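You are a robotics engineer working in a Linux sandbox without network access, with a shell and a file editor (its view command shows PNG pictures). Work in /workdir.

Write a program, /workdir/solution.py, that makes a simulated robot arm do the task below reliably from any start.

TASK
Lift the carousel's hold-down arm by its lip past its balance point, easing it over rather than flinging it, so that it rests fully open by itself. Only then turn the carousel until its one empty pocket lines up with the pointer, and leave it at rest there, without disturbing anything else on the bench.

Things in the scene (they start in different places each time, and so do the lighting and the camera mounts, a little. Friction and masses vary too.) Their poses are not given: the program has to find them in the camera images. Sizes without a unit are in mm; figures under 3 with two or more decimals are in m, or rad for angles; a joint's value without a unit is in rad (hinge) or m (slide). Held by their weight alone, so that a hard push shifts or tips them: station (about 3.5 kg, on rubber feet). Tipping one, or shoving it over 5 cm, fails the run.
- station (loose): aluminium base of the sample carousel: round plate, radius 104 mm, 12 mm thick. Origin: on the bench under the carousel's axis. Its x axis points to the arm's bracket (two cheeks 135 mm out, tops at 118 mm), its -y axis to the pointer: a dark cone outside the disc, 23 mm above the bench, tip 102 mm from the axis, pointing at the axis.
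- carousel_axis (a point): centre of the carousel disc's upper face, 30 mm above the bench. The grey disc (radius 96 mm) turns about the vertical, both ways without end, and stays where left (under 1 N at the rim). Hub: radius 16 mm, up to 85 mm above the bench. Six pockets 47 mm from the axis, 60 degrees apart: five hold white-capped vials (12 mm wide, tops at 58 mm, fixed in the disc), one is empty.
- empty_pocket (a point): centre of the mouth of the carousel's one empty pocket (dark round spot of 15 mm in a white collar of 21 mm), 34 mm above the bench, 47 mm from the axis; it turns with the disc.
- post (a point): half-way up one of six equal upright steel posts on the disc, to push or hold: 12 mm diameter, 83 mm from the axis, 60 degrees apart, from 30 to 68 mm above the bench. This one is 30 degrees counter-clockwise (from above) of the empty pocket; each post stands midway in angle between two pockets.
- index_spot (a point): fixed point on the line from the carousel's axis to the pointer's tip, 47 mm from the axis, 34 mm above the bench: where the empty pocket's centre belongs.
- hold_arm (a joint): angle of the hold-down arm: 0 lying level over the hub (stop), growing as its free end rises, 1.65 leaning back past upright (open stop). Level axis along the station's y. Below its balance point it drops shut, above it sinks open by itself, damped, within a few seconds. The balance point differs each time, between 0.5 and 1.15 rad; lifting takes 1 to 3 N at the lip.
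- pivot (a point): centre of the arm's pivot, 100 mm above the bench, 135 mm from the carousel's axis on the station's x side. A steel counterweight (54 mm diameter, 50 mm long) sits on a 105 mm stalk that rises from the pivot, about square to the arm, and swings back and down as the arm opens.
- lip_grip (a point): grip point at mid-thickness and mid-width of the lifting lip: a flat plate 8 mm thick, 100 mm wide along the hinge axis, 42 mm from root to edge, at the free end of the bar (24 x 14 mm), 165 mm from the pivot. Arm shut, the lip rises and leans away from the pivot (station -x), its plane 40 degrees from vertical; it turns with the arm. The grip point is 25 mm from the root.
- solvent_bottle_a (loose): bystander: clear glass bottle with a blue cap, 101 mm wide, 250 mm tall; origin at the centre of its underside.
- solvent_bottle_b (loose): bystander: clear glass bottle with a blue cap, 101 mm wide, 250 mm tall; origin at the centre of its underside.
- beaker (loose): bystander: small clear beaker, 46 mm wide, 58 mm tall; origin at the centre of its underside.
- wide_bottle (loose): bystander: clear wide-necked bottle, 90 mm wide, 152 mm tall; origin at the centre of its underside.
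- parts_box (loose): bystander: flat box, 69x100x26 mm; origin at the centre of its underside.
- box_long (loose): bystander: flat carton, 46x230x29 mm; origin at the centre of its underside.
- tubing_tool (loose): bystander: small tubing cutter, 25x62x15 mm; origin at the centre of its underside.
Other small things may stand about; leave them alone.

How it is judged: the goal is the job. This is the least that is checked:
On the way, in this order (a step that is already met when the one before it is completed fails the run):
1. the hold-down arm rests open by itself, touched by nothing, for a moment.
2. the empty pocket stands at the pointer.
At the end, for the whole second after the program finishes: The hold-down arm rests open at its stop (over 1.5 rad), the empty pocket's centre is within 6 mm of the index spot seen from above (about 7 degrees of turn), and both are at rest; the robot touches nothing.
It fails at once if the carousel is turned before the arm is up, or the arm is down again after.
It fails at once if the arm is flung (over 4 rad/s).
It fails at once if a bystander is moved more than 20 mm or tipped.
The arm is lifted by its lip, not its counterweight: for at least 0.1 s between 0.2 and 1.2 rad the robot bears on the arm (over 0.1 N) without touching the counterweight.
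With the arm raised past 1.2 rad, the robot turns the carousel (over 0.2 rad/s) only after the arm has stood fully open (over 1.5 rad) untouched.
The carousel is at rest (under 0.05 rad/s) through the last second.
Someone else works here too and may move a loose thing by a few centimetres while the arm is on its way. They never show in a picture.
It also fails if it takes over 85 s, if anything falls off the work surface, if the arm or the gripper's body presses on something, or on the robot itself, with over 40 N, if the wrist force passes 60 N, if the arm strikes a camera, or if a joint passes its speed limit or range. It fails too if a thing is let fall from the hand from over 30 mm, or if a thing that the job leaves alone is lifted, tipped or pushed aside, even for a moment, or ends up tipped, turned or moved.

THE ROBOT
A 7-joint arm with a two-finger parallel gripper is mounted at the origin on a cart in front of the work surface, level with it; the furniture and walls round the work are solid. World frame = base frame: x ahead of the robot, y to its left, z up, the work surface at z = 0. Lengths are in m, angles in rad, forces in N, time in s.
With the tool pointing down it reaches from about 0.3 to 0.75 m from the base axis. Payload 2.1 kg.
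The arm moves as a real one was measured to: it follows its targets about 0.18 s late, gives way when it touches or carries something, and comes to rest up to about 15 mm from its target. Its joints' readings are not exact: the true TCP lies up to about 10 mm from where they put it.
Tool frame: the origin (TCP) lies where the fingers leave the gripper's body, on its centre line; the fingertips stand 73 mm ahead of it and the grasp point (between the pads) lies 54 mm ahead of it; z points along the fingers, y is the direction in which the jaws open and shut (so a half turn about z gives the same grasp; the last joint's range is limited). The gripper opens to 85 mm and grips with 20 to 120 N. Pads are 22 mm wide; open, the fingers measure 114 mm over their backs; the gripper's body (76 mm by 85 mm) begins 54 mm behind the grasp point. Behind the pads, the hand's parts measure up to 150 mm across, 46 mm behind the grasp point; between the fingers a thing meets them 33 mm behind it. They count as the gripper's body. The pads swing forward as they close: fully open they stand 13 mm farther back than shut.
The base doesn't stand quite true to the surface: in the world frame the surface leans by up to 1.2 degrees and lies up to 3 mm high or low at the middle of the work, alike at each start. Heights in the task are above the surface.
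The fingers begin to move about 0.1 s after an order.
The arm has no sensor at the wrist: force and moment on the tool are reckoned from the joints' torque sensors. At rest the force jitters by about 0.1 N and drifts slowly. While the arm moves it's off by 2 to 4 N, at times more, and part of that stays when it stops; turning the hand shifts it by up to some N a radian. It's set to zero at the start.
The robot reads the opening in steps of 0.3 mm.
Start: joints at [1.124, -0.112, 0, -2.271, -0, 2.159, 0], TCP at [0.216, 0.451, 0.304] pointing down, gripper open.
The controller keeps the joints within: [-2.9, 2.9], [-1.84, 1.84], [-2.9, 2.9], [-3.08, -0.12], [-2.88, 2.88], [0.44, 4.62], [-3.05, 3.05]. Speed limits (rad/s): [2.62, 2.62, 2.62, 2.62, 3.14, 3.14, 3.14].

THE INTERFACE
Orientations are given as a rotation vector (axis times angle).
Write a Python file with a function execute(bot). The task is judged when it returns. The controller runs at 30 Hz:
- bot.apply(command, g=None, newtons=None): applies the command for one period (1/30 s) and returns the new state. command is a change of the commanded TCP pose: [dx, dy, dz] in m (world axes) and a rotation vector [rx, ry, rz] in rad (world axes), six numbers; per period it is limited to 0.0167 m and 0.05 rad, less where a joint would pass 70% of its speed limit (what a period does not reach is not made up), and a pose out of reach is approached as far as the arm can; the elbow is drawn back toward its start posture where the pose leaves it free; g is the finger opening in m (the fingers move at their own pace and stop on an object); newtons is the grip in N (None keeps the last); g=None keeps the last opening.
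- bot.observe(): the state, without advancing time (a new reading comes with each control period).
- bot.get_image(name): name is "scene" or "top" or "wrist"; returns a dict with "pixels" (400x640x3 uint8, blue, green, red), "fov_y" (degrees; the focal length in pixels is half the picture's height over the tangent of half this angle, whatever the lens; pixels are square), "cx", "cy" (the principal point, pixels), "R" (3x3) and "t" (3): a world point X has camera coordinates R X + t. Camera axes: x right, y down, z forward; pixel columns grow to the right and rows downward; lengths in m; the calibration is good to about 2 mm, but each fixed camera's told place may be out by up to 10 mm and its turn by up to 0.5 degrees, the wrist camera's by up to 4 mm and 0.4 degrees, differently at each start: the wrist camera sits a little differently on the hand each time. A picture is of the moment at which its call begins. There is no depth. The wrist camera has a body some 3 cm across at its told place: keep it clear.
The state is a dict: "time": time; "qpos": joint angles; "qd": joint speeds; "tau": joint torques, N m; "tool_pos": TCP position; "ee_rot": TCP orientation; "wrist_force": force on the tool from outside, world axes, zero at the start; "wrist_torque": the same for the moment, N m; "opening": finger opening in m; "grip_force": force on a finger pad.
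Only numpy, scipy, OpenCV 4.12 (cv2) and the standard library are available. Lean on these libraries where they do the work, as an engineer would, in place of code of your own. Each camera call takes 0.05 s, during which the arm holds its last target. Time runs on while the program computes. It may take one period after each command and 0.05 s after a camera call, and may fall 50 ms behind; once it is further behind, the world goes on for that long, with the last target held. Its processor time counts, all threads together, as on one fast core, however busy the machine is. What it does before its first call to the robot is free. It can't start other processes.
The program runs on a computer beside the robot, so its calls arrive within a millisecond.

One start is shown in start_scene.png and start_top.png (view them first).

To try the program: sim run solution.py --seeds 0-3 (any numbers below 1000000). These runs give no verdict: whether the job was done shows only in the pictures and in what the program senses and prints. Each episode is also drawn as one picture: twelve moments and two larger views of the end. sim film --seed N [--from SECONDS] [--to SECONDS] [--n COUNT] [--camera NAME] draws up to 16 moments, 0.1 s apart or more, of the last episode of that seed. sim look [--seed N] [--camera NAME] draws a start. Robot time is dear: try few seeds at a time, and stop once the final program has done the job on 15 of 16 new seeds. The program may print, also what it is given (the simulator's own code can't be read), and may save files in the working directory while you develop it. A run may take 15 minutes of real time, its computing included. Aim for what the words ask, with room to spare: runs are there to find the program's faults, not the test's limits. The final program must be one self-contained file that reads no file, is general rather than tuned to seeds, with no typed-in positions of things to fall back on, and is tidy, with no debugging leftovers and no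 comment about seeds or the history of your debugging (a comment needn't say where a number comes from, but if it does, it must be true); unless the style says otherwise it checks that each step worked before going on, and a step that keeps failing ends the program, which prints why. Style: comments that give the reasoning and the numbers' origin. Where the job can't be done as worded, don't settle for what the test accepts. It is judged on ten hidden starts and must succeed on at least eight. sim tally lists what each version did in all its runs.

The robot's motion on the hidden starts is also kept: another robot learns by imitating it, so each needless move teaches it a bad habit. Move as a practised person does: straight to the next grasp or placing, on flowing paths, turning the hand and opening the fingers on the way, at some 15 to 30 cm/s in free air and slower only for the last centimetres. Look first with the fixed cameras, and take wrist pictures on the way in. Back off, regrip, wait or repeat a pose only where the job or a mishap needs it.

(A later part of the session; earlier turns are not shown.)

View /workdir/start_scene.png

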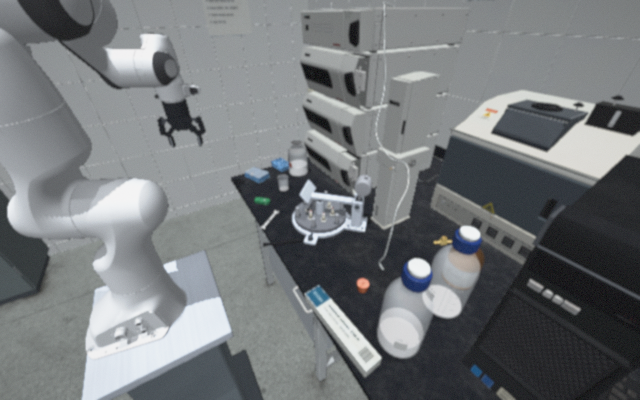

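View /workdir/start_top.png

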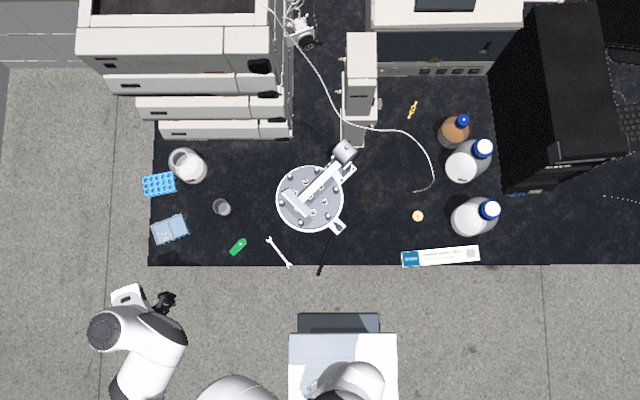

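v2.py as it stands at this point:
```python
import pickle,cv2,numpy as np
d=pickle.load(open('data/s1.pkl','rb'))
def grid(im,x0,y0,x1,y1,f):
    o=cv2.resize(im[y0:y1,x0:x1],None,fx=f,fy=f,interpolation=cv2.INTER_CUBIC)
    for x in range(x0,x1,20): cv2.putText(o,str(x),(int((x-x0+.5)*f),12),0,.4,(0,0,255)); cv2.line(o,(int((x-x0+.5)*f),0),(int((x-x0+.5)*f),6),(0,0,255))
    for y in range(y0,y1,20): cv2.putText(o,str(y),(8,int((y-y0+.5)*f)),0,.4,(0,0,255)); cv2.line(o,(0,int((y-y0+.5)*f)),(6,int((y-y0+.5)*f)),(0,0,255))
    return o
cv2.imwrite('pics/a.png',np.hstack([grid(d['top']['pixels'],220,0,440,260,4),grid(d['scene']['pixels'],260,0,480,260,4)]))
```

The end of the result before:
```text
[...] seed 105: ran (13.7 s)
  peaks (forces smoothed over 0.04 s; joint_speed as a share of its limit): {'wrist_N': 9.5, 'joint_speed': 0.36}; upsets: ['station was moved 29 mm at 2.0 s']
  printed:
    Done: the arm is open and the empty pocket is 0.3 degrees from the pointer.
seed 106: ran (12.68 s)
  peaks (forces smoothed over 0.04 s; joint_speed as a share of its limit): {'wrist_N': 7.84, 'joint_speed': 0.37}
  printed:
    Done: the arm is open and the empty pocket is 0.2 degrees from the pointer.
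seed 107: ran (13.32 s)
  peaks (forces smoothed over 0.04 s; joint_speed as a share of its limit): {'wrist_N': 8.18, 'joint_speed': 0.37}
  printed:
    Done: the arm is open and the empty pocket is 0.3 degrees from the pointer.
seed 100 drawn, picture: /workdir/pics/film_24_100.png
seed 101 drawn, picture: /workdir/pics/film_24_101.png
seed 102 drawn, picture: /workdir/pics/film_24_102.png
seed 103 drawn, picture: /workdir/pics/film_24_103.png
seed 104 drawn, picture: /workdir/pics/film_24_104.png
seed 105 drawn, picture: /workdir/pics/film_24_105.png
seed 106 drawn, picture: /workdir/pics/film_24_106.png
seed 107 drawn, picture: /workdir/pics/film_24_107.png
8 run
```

```bash
cd /workdir; cat > ends.py <<'E'
import cv2,numpy as np,sys
L=[]
for f in sys.argv[1:]:
    im=cv2.imread(f);w=im[675:,60:560].copy();t=cv2.resize(im[760:1010,770:1048],(500,450));cv2.putText(w,f[-7:-4],(10,50),0,1,(0,255,255),2);L.append(np.hstack([w,t]))
cv2.imwrite('pics/a.png',np.vstack([np.hstack(L[i:i+2]) for i in range(0,len(L),2)]))
E
python3 ends.py pics/film_24_10?.png
```

View /workdir/pics/a.png

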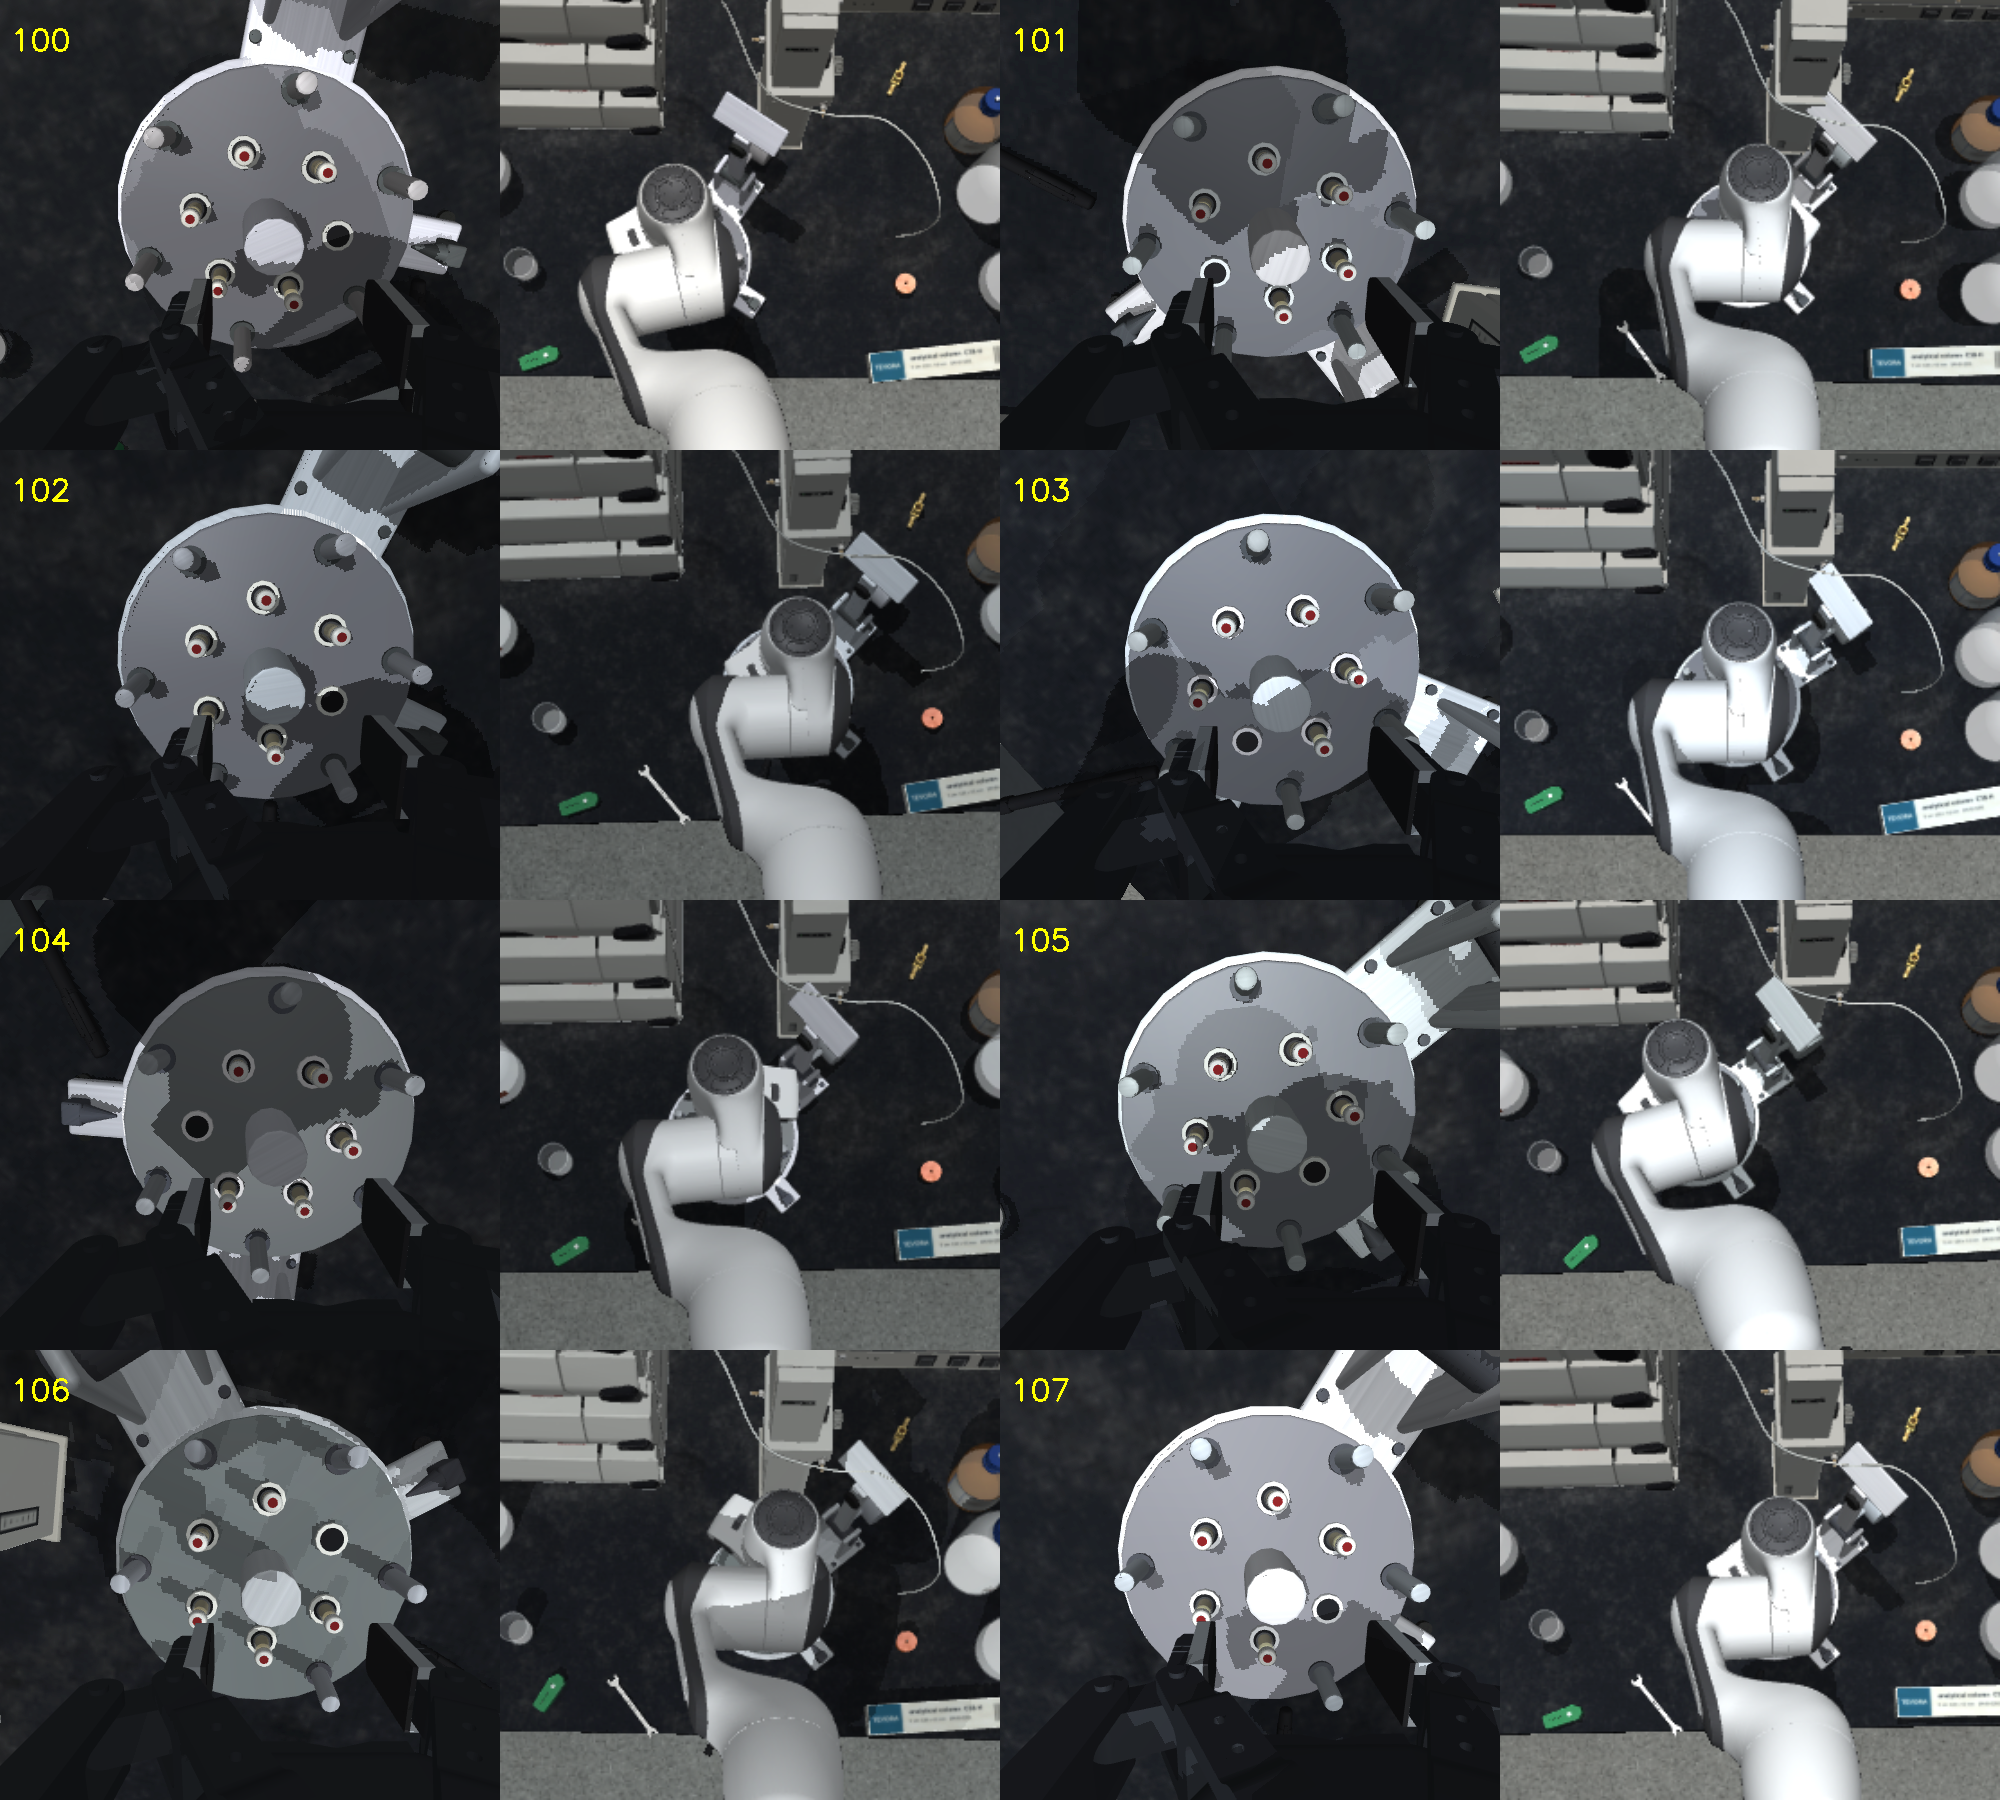

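```bash
cd /workdir; sim film --seed 104 --from 4.5 --to 6.0 --n 16 --camera wrist; sim run solution.py --seeds 108-115 | tee run2.txt; python3 ends.py $(grep -o '/workdir/pics/film.*png' run2.txt); sim tally
```

View /workdir/pics/a.png

```text
picture: /workdir/pics/part_0_104.png
seed 108: ran (13.28 s)
  peaks (forces smoothed over 0.04 s; joint_speed as a share of its limit): {'wrist_N': 8.35, 'joint_speed': 0.37}; upsets: ['station was moved 27 mm at 1.8 s']
  printed:
    Done: the arm is open and the empty pocket is 0.0 degrees from the pointer.
seed 109: ran (13.65 s)
  peaks (forces smoothed over 0.04 s; joint_speed as a share of its limit): {'wrist_N': 10.18, 'joint_speed': 0.38}
  printed:
    Done: the arm is open and the empty pocket is 0.2 degrees from the pointer.
seed 110: ran (12.97 s)
  peaks (forces smoothed over 0.04 s; joint_speed as a share of its limit): {'wrist_N': 10.04, 'joint_speed': 0.37}
  printed:
    Done: the arm is open and the empty pocket is 0.1 degrees from the pointer.
seed 111: ran (14.2 s)
  peaks (forces smoothed over 0.04 s; joint_speed as a share of its limit): {'wrist_N': 11.22, 'joint_speed': 0.42}
  printed:
    Done: the arm is open and the empty pocket is 0.4 degrees from the pointer.
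seed 112: ran (13.42 s)
  peaks (forces smoothed over 0.04 s; joint_speed as a share of its limit): {'wrist_N': 10.02, 'joint_speed': 0.37}
  printed:
    Done: the arm is open and the empty pocket is 0.3 degrees from the pointer.
seed 113: ran (13.03 s)
  peaks (forces smoothed over 0.04 s; joint_speed as a share of its limit): {'wrist_N': 7.04, 'joint_speed': 0.37}
  printed:
    Done: the arm is open and the empty pocket is 0.1 degrees from the pointer.
seed 114: ran (14.07 s)
  peaks (forces smoothed over 0.04 s; joint_speed as a share of its limit): {'wrist_N': 10.71, 'joint_speed': 0.43}
  printed:
    Done: the arm is open and the empty pocket is 0.9 degrees from the pointer.
seed 115: ran (12.4 s)
  peaks (forces smoothed over 0.04 s; joint_speed as a share of its limit): {'wrist_N': 11.95, 'joint_speed': 0.4}
  printed:
    Done: the arm is open and the empty pocket is 0.6 degrees from the pointer.
seed 108 drawn, picture: /workdir/pics/film_32_108.png
seed 109 drawn, picture: /workdir/pics/film_32_109.png
seed 110 drawn, picture: /workdir/pics/film_32_110.png
seed 111 drawn, picture: /workdir/pics/film_32_111.png
seed 112 drawn, picture: /workdir/pics/film_32_112.png
seed 113 drawn, picture: /workdir/pics/film_32_113.png
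seed 114 drawn, picture: /workdir/pics/film_32_114.png
seed 115 drawn, picture: /workdir/pics/film_32_115.png
8 run
version 1, grab.py: 8 runs, on seeds 0-7; peak wrist force 0 N, highest fall 0 mm, largest shift of a thing to be left alone 0 mm
version 2, exp1.py: 2 runs, on seeds 1-2; peak wrist force 1 N, highest fall 0 mm, largest shift of a thing to be left alone 0 mm
version 3, dev.py: 2 runs, on seeds 1-2; peak wrist force 12 N, highest fall 0 mm, largest shift of a thing to be left alone 0 mm
version 4, dev.py: 2 runs, on seeds 3-4; peak wrist force 8 N, highest fall 0 mm, largest shift of a thing to be left alone 0 mm
version 5, dev2.py: 1 runs, on seeds 5; peak wrist force 11 N, highest fall 0 mm, largest shift of a thing to be left alone 0 mm
version 6, dev2.py: 1 runs, on seeds 6; peak wrist force 12 N, highest fall 0 mm, largest shift of a thing to be left alone 0 mm
version 7, solution.py as it stands: 16 runs, on seeds 100-115; peak wrist force 13 N, highest fall 0 mm, largest shift of a thing to be left alone 0 mm
```

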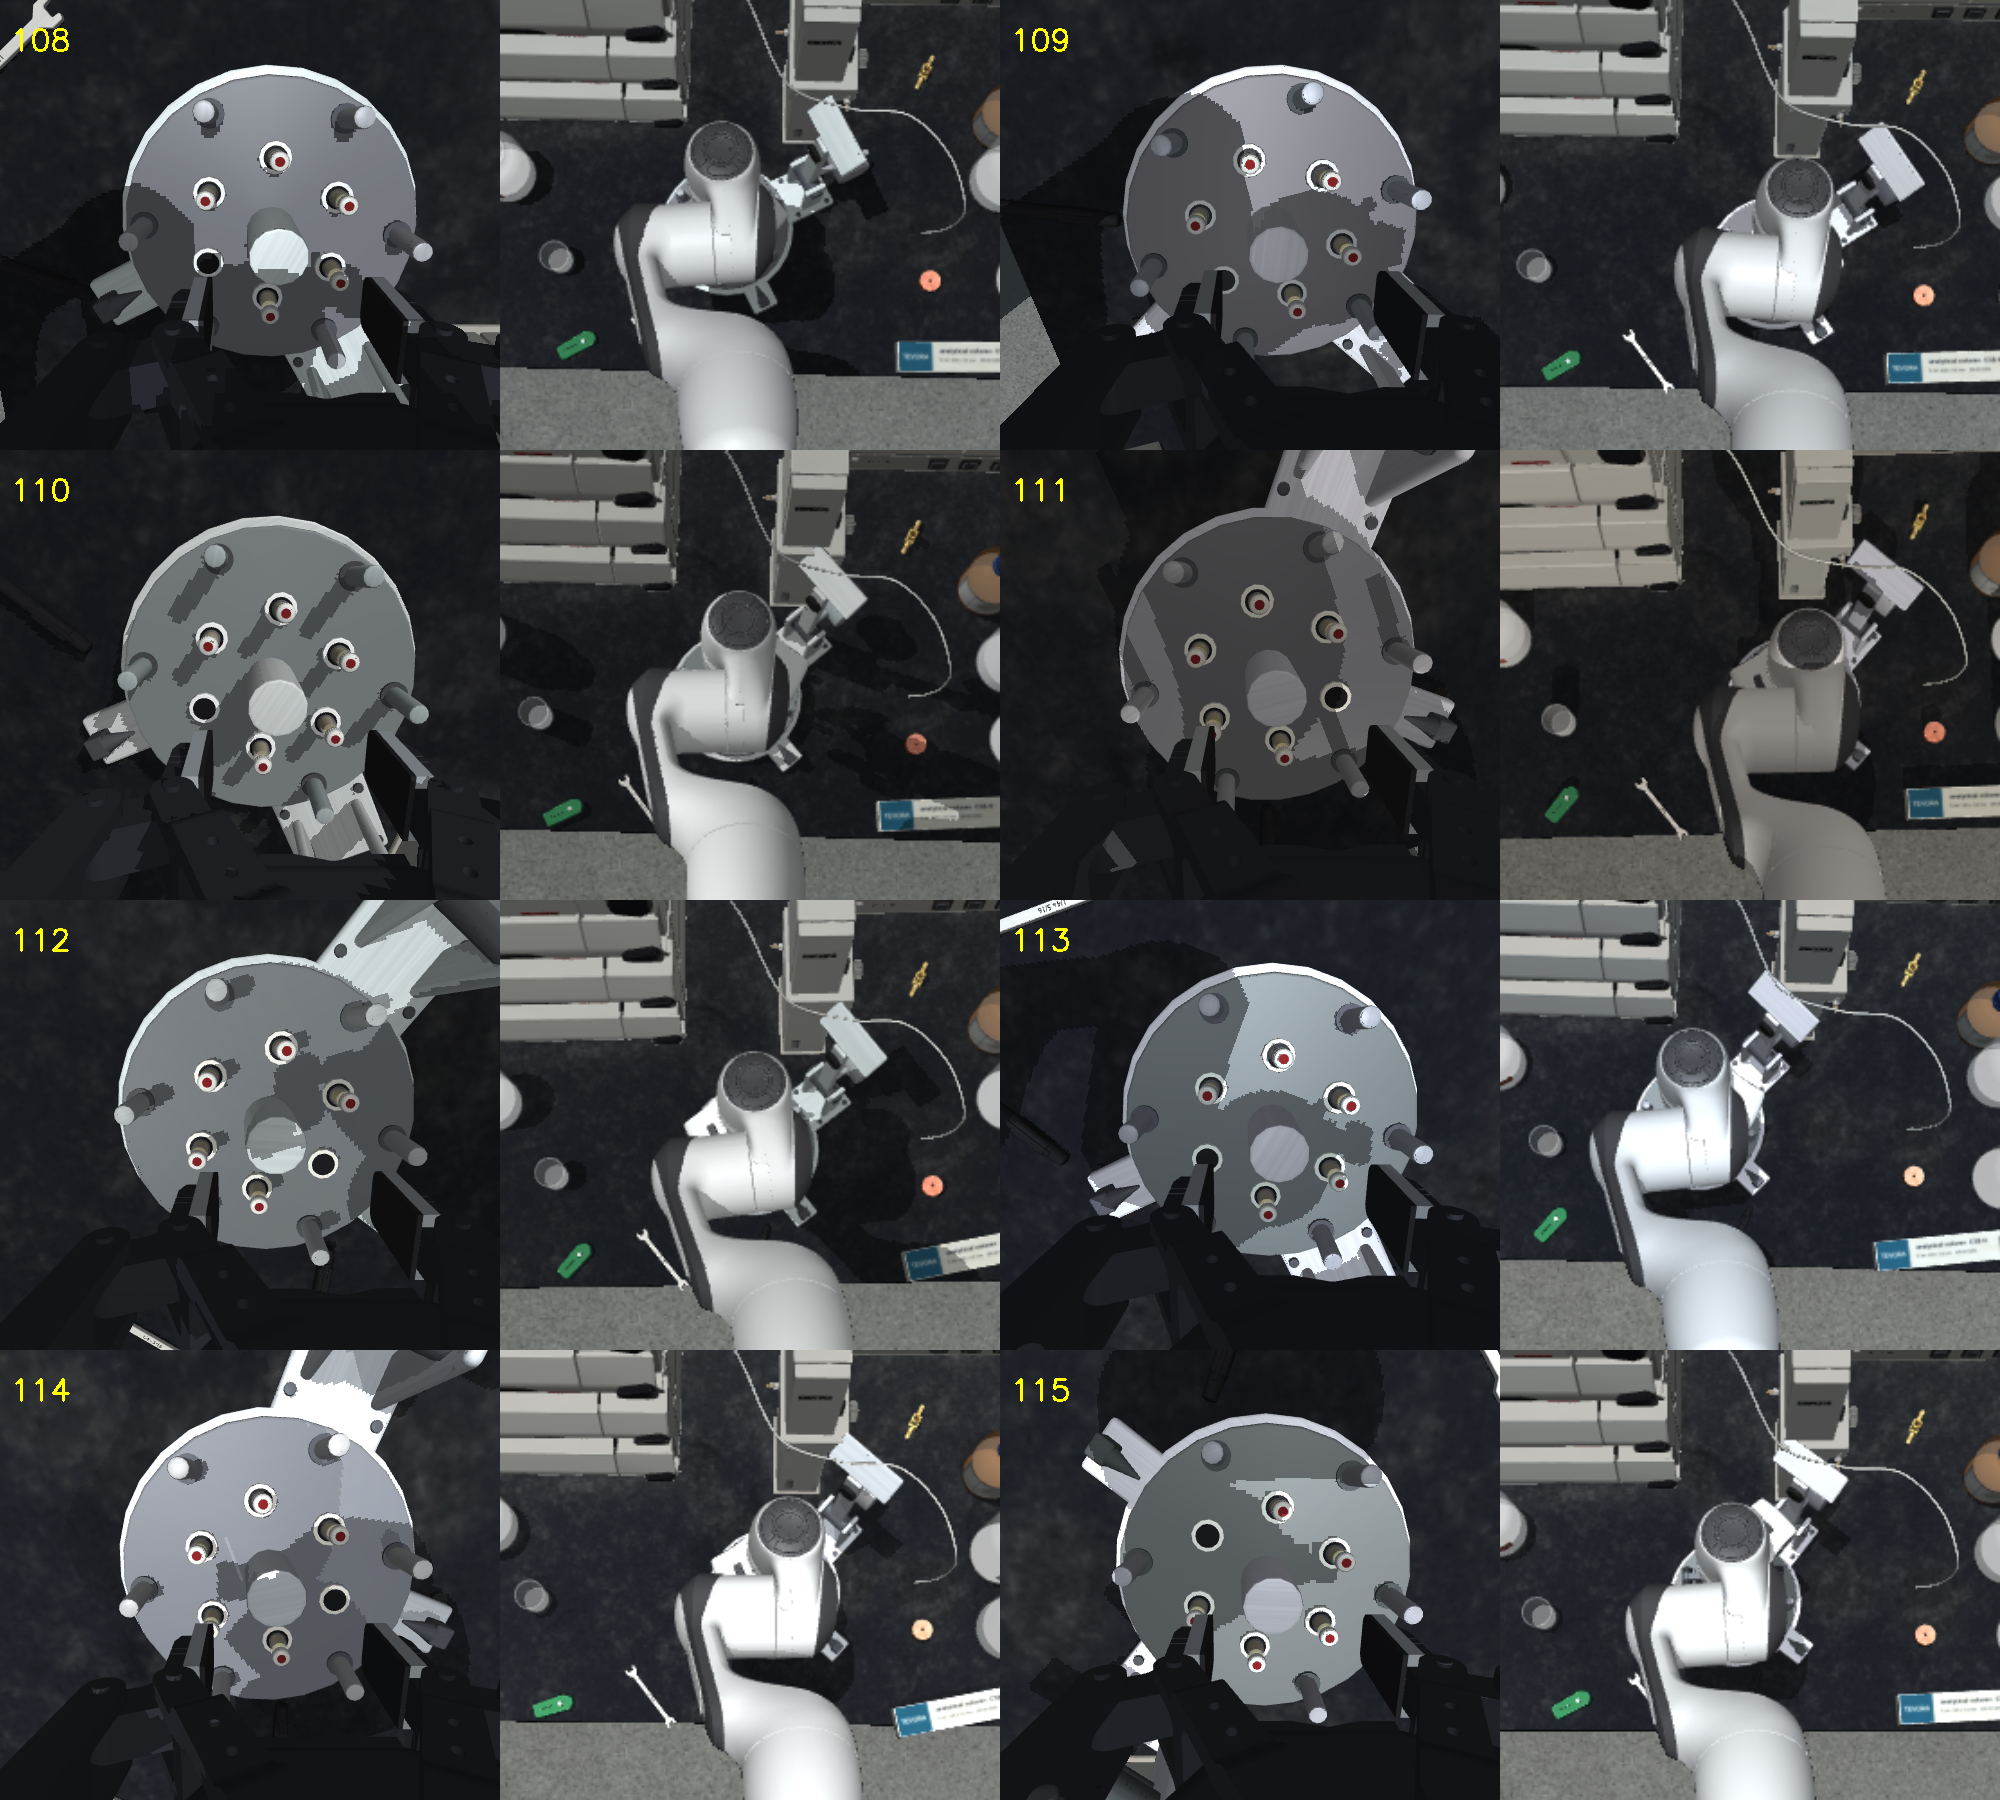

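View /workdir/pics/part_0_104.png

```bash
cd /workdir; sed -n 215,425p solution.py
```

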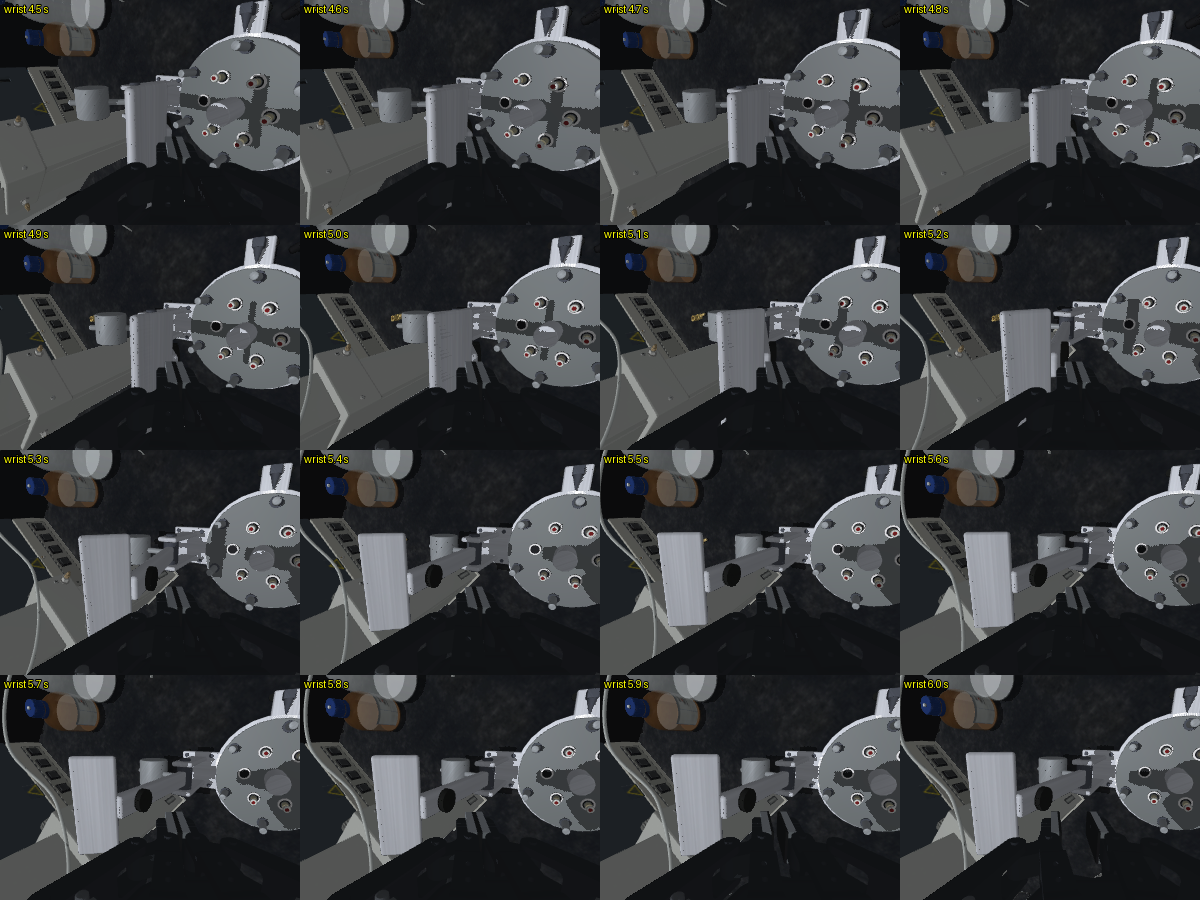

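```text
    turn, axes = rot_z(pose[DISC] - made_for[DISC]), axes_of(pose)
    points, tangents = (np.where(outline.on_disc[:, None], v @ turn.T, v) @ axes.T
                        for v in (outline.points, outline.tangents))
    return points + pose[:3], tangents


# ---------------------------------------------------------------- vision

def sample(image, uv):
    uv = np.ascontiguousarray(uv, np.float32)
    return cv2.remap(image, uv, None, cv2.INTER_LINEAR, borderMode=cv2.BORDER_REPLICATE)


def peaks(score, count, apart):
    """(row, column) of the highest separate maxima of a map."""
    top = score >= cv2.dilate(score, np.ones((2 * apart + 1,) * 2, np.uint8))
    return np.argwhere(top)[np.argsort(-score[top])[:count]]


class View:
    """One calibrated picture, and the measurements that can be made in it."""

    def __init__(self, shot, hand=()):
        self.pixels, self.hand = shot["pixels"], hand
        self.grey = cv2.cvtColor(self.pixels, cv2.COLOR_BGR2GRAY).astype(np.float32)
        self.R, self.t = np.asarray(shot["R"]), np.asarray(shot["t"])
        self.eye = -self.R.T @ self.t
        self.focal = len(self.grey) / 2 / np.tan(np.radians(shot["fov_y"]) / 2)
        self.centre = np.array([shot["cx"], shot["cy"]])

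    def project(self, world):
        q = world @ self.R.T + self.t
        return q[..., :2] / np.maximum(q[..., 2:], 1e-3) * self.focal + self.centre

    def project_edges(self, world, tangents):
        uv = self.project(world)
        along = self.project(world + 1e-4 * tangents) - uv
        return uv, along / (np.linalg.norm(along, axis=-1, keepdims=True) + 1e-12)

    def shows(self, world):
        uv = self.project(world)
        seen = ((uv > 4) & (uv < np.array(self.grey.shape[::-1]) - 5)).all(1)
        for solid in self.hand:
            seen &= ~blocks(solid, world, self.eye)
        return seen

    def outline(self, pose, parts, spacing=0.005):
        """The edges of the given parts that this picture should show."""
        solids, eye = station_solids(pose), to_station(pose, self.eye)
        edges = {i: solid_edges(s, eye, spacing) for i, s in enumerate(solids) if s.part in parts}
        owner = np.concatenate([np.full(len(e[0]), i) for i, e in edges.items()])
        points, tangents = (np.vstack(column) for column in zip(*edges.values()))
        seen = self.shows(to_world(pose, points))
        for i, solid in enumerate(solids):
            if solid.part != DISC or DISC in parts:
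                seen &= (owner == i) | ~blocks(solid, points, eye)
        on_disc, on_box = np.array([(s.part == DISC, not s.round) for s in solids])[owner[seen]].T
        return Outline(points[seen], tangents[seen], on_disc, on_box)

    @cached_property
    def edge_field(self):
        """Blurred edge directions.

        Gradients are saturated so that shade matters little, and their angles doubled so that
        their sign does not matter and clutter averages to zero.
        """
        gx, gy = (cv2.Sobel(self.grey, cv2.CV_32F, *d, scale=1 / 8) for d in ((1, 0), (0, 1)))
        weight = 1 / (gx * gx + gy * gy + 36)
        field = cv2.merge([(gy * gy - gx * gx) * weight, -2 * gx * gy * weight])
        return cv2.GaussianBlur(field, (0, 0), 2.5)

    def agreement(self, world, tangents):
        """How well each row of edge points lies on like-directed edges of the picture.

        Rows that are mere shifts of each other may share one row of tangents.
        """
        _, along = self.project_edges(world if tangents.ndim == 3 else world[len(world) // 2], tangents)
        field, u, v = sample(self.edge_field, self.project(world)), along[..., 0], along[..., 1]
        return (field[..., 0] * (u * u - v * v) + field[..., 1] * 2 * u * v).mean(1)

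    def nearest_edges(self, uv, along, normal, reach):
        """Offset (pixels) of the most likely edge across each model edge; NaN where none."""
        steps = np.arange(-reach - 2, reach + 3)
        line = uv[:, None] + steps[:, None] * normal[:, None]
        profile = sum(sample(self.grey, line + k * along[:, None]) for k in (-2, 0, 2)) / 3
        slope = abs(profile[:, 2:] - profile[:, :-2]) / 2
        before, here, after, steps = slope[:, :-2], slope[:, 1:-1], slope[:, 2:], steps[2:-2]
        is_edge = (here >= after) & (here > before) & (here > 3)
        merit = is_edge * np.minimum(here, 15) * np.exp(-0.5 * (steps / (0.6 * reach)) ** 2)
        best = np.arange(len(uv)), merit.argmax(1)
        bend = np.minimum(before[best] - 2 * here[best] + after[best], -1e-6)
        offset = steps[best[1]] + 0.5 * (before[best] - after[best]) / bend
        return np.where(merit[best] > 0, offset, np.nan)

    def fit(self, guess, parts, doubt, reaches):
        """Robust Gauss-Newton fit. Returns the pose and the share of the model's edges met.

        The share is the worst of those for the edges that fix the disc's angle, the heading and
        the position, so that none covers for another.
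        `doubt` is the guess's uncertainty, which holds what the picture leaves undetermined.
        `reaches` are the search ranges (pixels) of the successive rounds. The arm's angle is kept.
        """
        outline, pose = self.outline(guess, parts), guess.copy()
        if len(outline.points) < 60:
            return pose, 0.0
        stiffness = np.asarray(doubt) ** -2.0
        for reach in reaches:
            world, tangents = posed(outline, guess, pose)
            uv, along = self.project_edges(world, tangents)
            normal = along[:, ::-1] * [-1, 1]
            offset = self.nearest_edges(uv, along, normal, reach)
            found = np.isfinite(offset)
            # Pixels across each edge per metre of its motion, and from that per pose entry.
            q = world @ self.R.T + self.t
            gain = (np.c_[normal, -(normal * q[:, :2]).sum(1) / q[:, 2]] * self.focal / q[:, 2:]) @ self.R
            moment = np.cross(world - pose[:3], gain)
            spin = outline.on_disc * (moment @ axes_of(pose)[:, 2])
            jacobian = np.c_[gain, moment[:, [2, 0, 1]], spin][found]
            offset, change = offset[found], np.zeros(7)
            for _ in range(4):
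                weighted = jacobian.T / (4 + (8 * (offset - jacobian @ change) / reach) ** 2)
                change = np.linalg.solve(weighted @ jacobian + np.diag(stiffness),
                                         weighted @ offset + stiffness * (guess - pose)[:7])
            pose[:7] += change
        # Close up, the model's own error (rounded edges, about 0.7 mm) is more than a pixel.
        met = found.copy()
        met[found] = abs(offset - jacobian @ change) < np.maximum(1, 0.0007 * self.focal / q[found, 2])
        groups = outline.on_disc, outline.on_box, ~(outline.on_disc | outline.on_box)
        return pose, min(met[group].mean() for group in groups if group.sum() >= 20)

    def find_disc(self, pose):
        """The pose with the disc turned, by up to half a pocket, to where the picture has it."""
        outline = self.outline(pose, (DISC,))
        if not len(outline.points):
            return pose
        trials = pose + np.outer(np.linspace(-0.5, 0.5, 37) * POCKET_STEP, np.eye(8)[DISC])
        world, tangents = (np.array(c) for c in zip(*(posed(outline, pose, p) for p in trials)))
        return trials[self.agreement(world, tangents).argmax()]

    def find_lip(self, pose, lowest):
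        """The arm's angle, if its lip shows clearly above the lowest angle; else None."""
        eye, axes = to_station(pose, self.eye), axes_of(pose)
        angles, scores = np.arange(lowest, ARM_STOP + 0.06, 0.015), []
        for angle in angles:
            points, tangents = solid_edges(lip_solid(angle), eye, 0.004)
            world = points @ axes.T + pose[:3]
            seen = self.shows(world)
            scores.append(self.agreement(world[None, seen], tangents[seen] @ axes.T)[0]
                          if seen.sum() > 20 else 0.0)
        return angles[np.argmax(scores)] if max(scores) > LIP_SEEN else None

    def likeliest_arm(self, pose, angles):
        """The one of a few angles at which the whole arm suits the picture best."""
        def score(angle):
            trial = np.r_[pose[:ARM], angle]
            world, tangents = posed(self.outline(trial, (ARM,)), trial, trial)
            return self.agreement(world[None], tangents)[0] if len(world) else 0.0
        return max(angles, key=score)

    def shifted_guesses(self, pose, parts, turns):
        """The likeliest poses of a station that is up to 5 cm and one of the turns from the pose."""
        outline = self.outline(pose, parts, spacing=0.010)
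        if len(outline.points) < 30:
            return []
        steps = np.arange(-0.048, 0.049, 0.004)
        shifts = np.stack(np.meshgrid(steps, steps, [0.0], indexing="ij"), -1).reshape(-1, 1, 3)
        scores = []
        for turn in turns:
            world, tangents = posed(outline, pose, pose + turn * np.eye(8)[HEADING])
            scores.append(self.agreement(world + shifts, tangents).reshape(len(steps), -1))
        scores = np.array(scores)
        return [pose + [steps[i], steps[j], 0, turns[scores[:, i, j].argmax()], 0, 0, 0, 0]
                for i, j in peaks(scores.max(0), 2, 1)]

    def pocket_signs(self, pose):
        """Per pocket, the redness at a cap's place and the mouth's brightness against the collar.

        Every vial's cap has a red dot. NaN stands for what is out of sight.
        """
        angles = pose[DISC] + POCKET_STEP * np.arange(6)
        eye, solids = to_station(pose, self.eye), station_solids(pose)

        def colours(height, radius):
            centres = ring(POCKET_RADIUS, angles, height)
            spots = (centres[:, None] + ring(radius, np.arange(8) * np.pi / 4, 0)).reshape(-1, 3)
            seen = self.shows(to_world(pose, spots))
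            for solid in solids:
                seen &= ~blocks(solid, spots, eye)
            colour = sample(self.pixels, self.project(to_world(pose, spots))[None])[0].astype(float)
            colour[~seen] = np.nan
            return colour.reshape(6, 8, 3)

        cap = colours(0.058, 0.0015)
        redness = (cap[..., 2] - cap[..., :2].max(2)).max(1)
        mouth = colours(0.035, 0.003).mean((1, 2)) / (colours(0.035, 0.009).mean(2).max(1) + 1)
        return redness, mouth


# Uncertainty of a guess. The top camera cannot tell height or tilt; the wrist camera can.
# Some wrist pictures show only round parts: a turn seen there must go to the disc, not the heading.
FIXED_DOUBT = (0.03, 0.03, 0.001, 0.2, 0.001, 0.001, 0.3)
WRIST_DOUBT = (0.03, 0.03, 0.010, 0.02, 0.015, 0.015, 0.3)


def find_station(view):
    """Search the top picture, over the robot's reach, for the pale round plate on the dark bench."""
    cell = 0.004
    xs, ys = np.meshgrid(np.arange(0.15, 0.9, cell), np.arange(-0.75, 0.75, cell), indexing="ij")
    plan = sample(view.grey, view.project(np.dstack([xs, ys, np.full_like(xs, 0.012)])))
    brightness = np.log(plan + 10)
    radius = np.hypot(*np.mgrid[-33:34, -33:34]) * cell
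```

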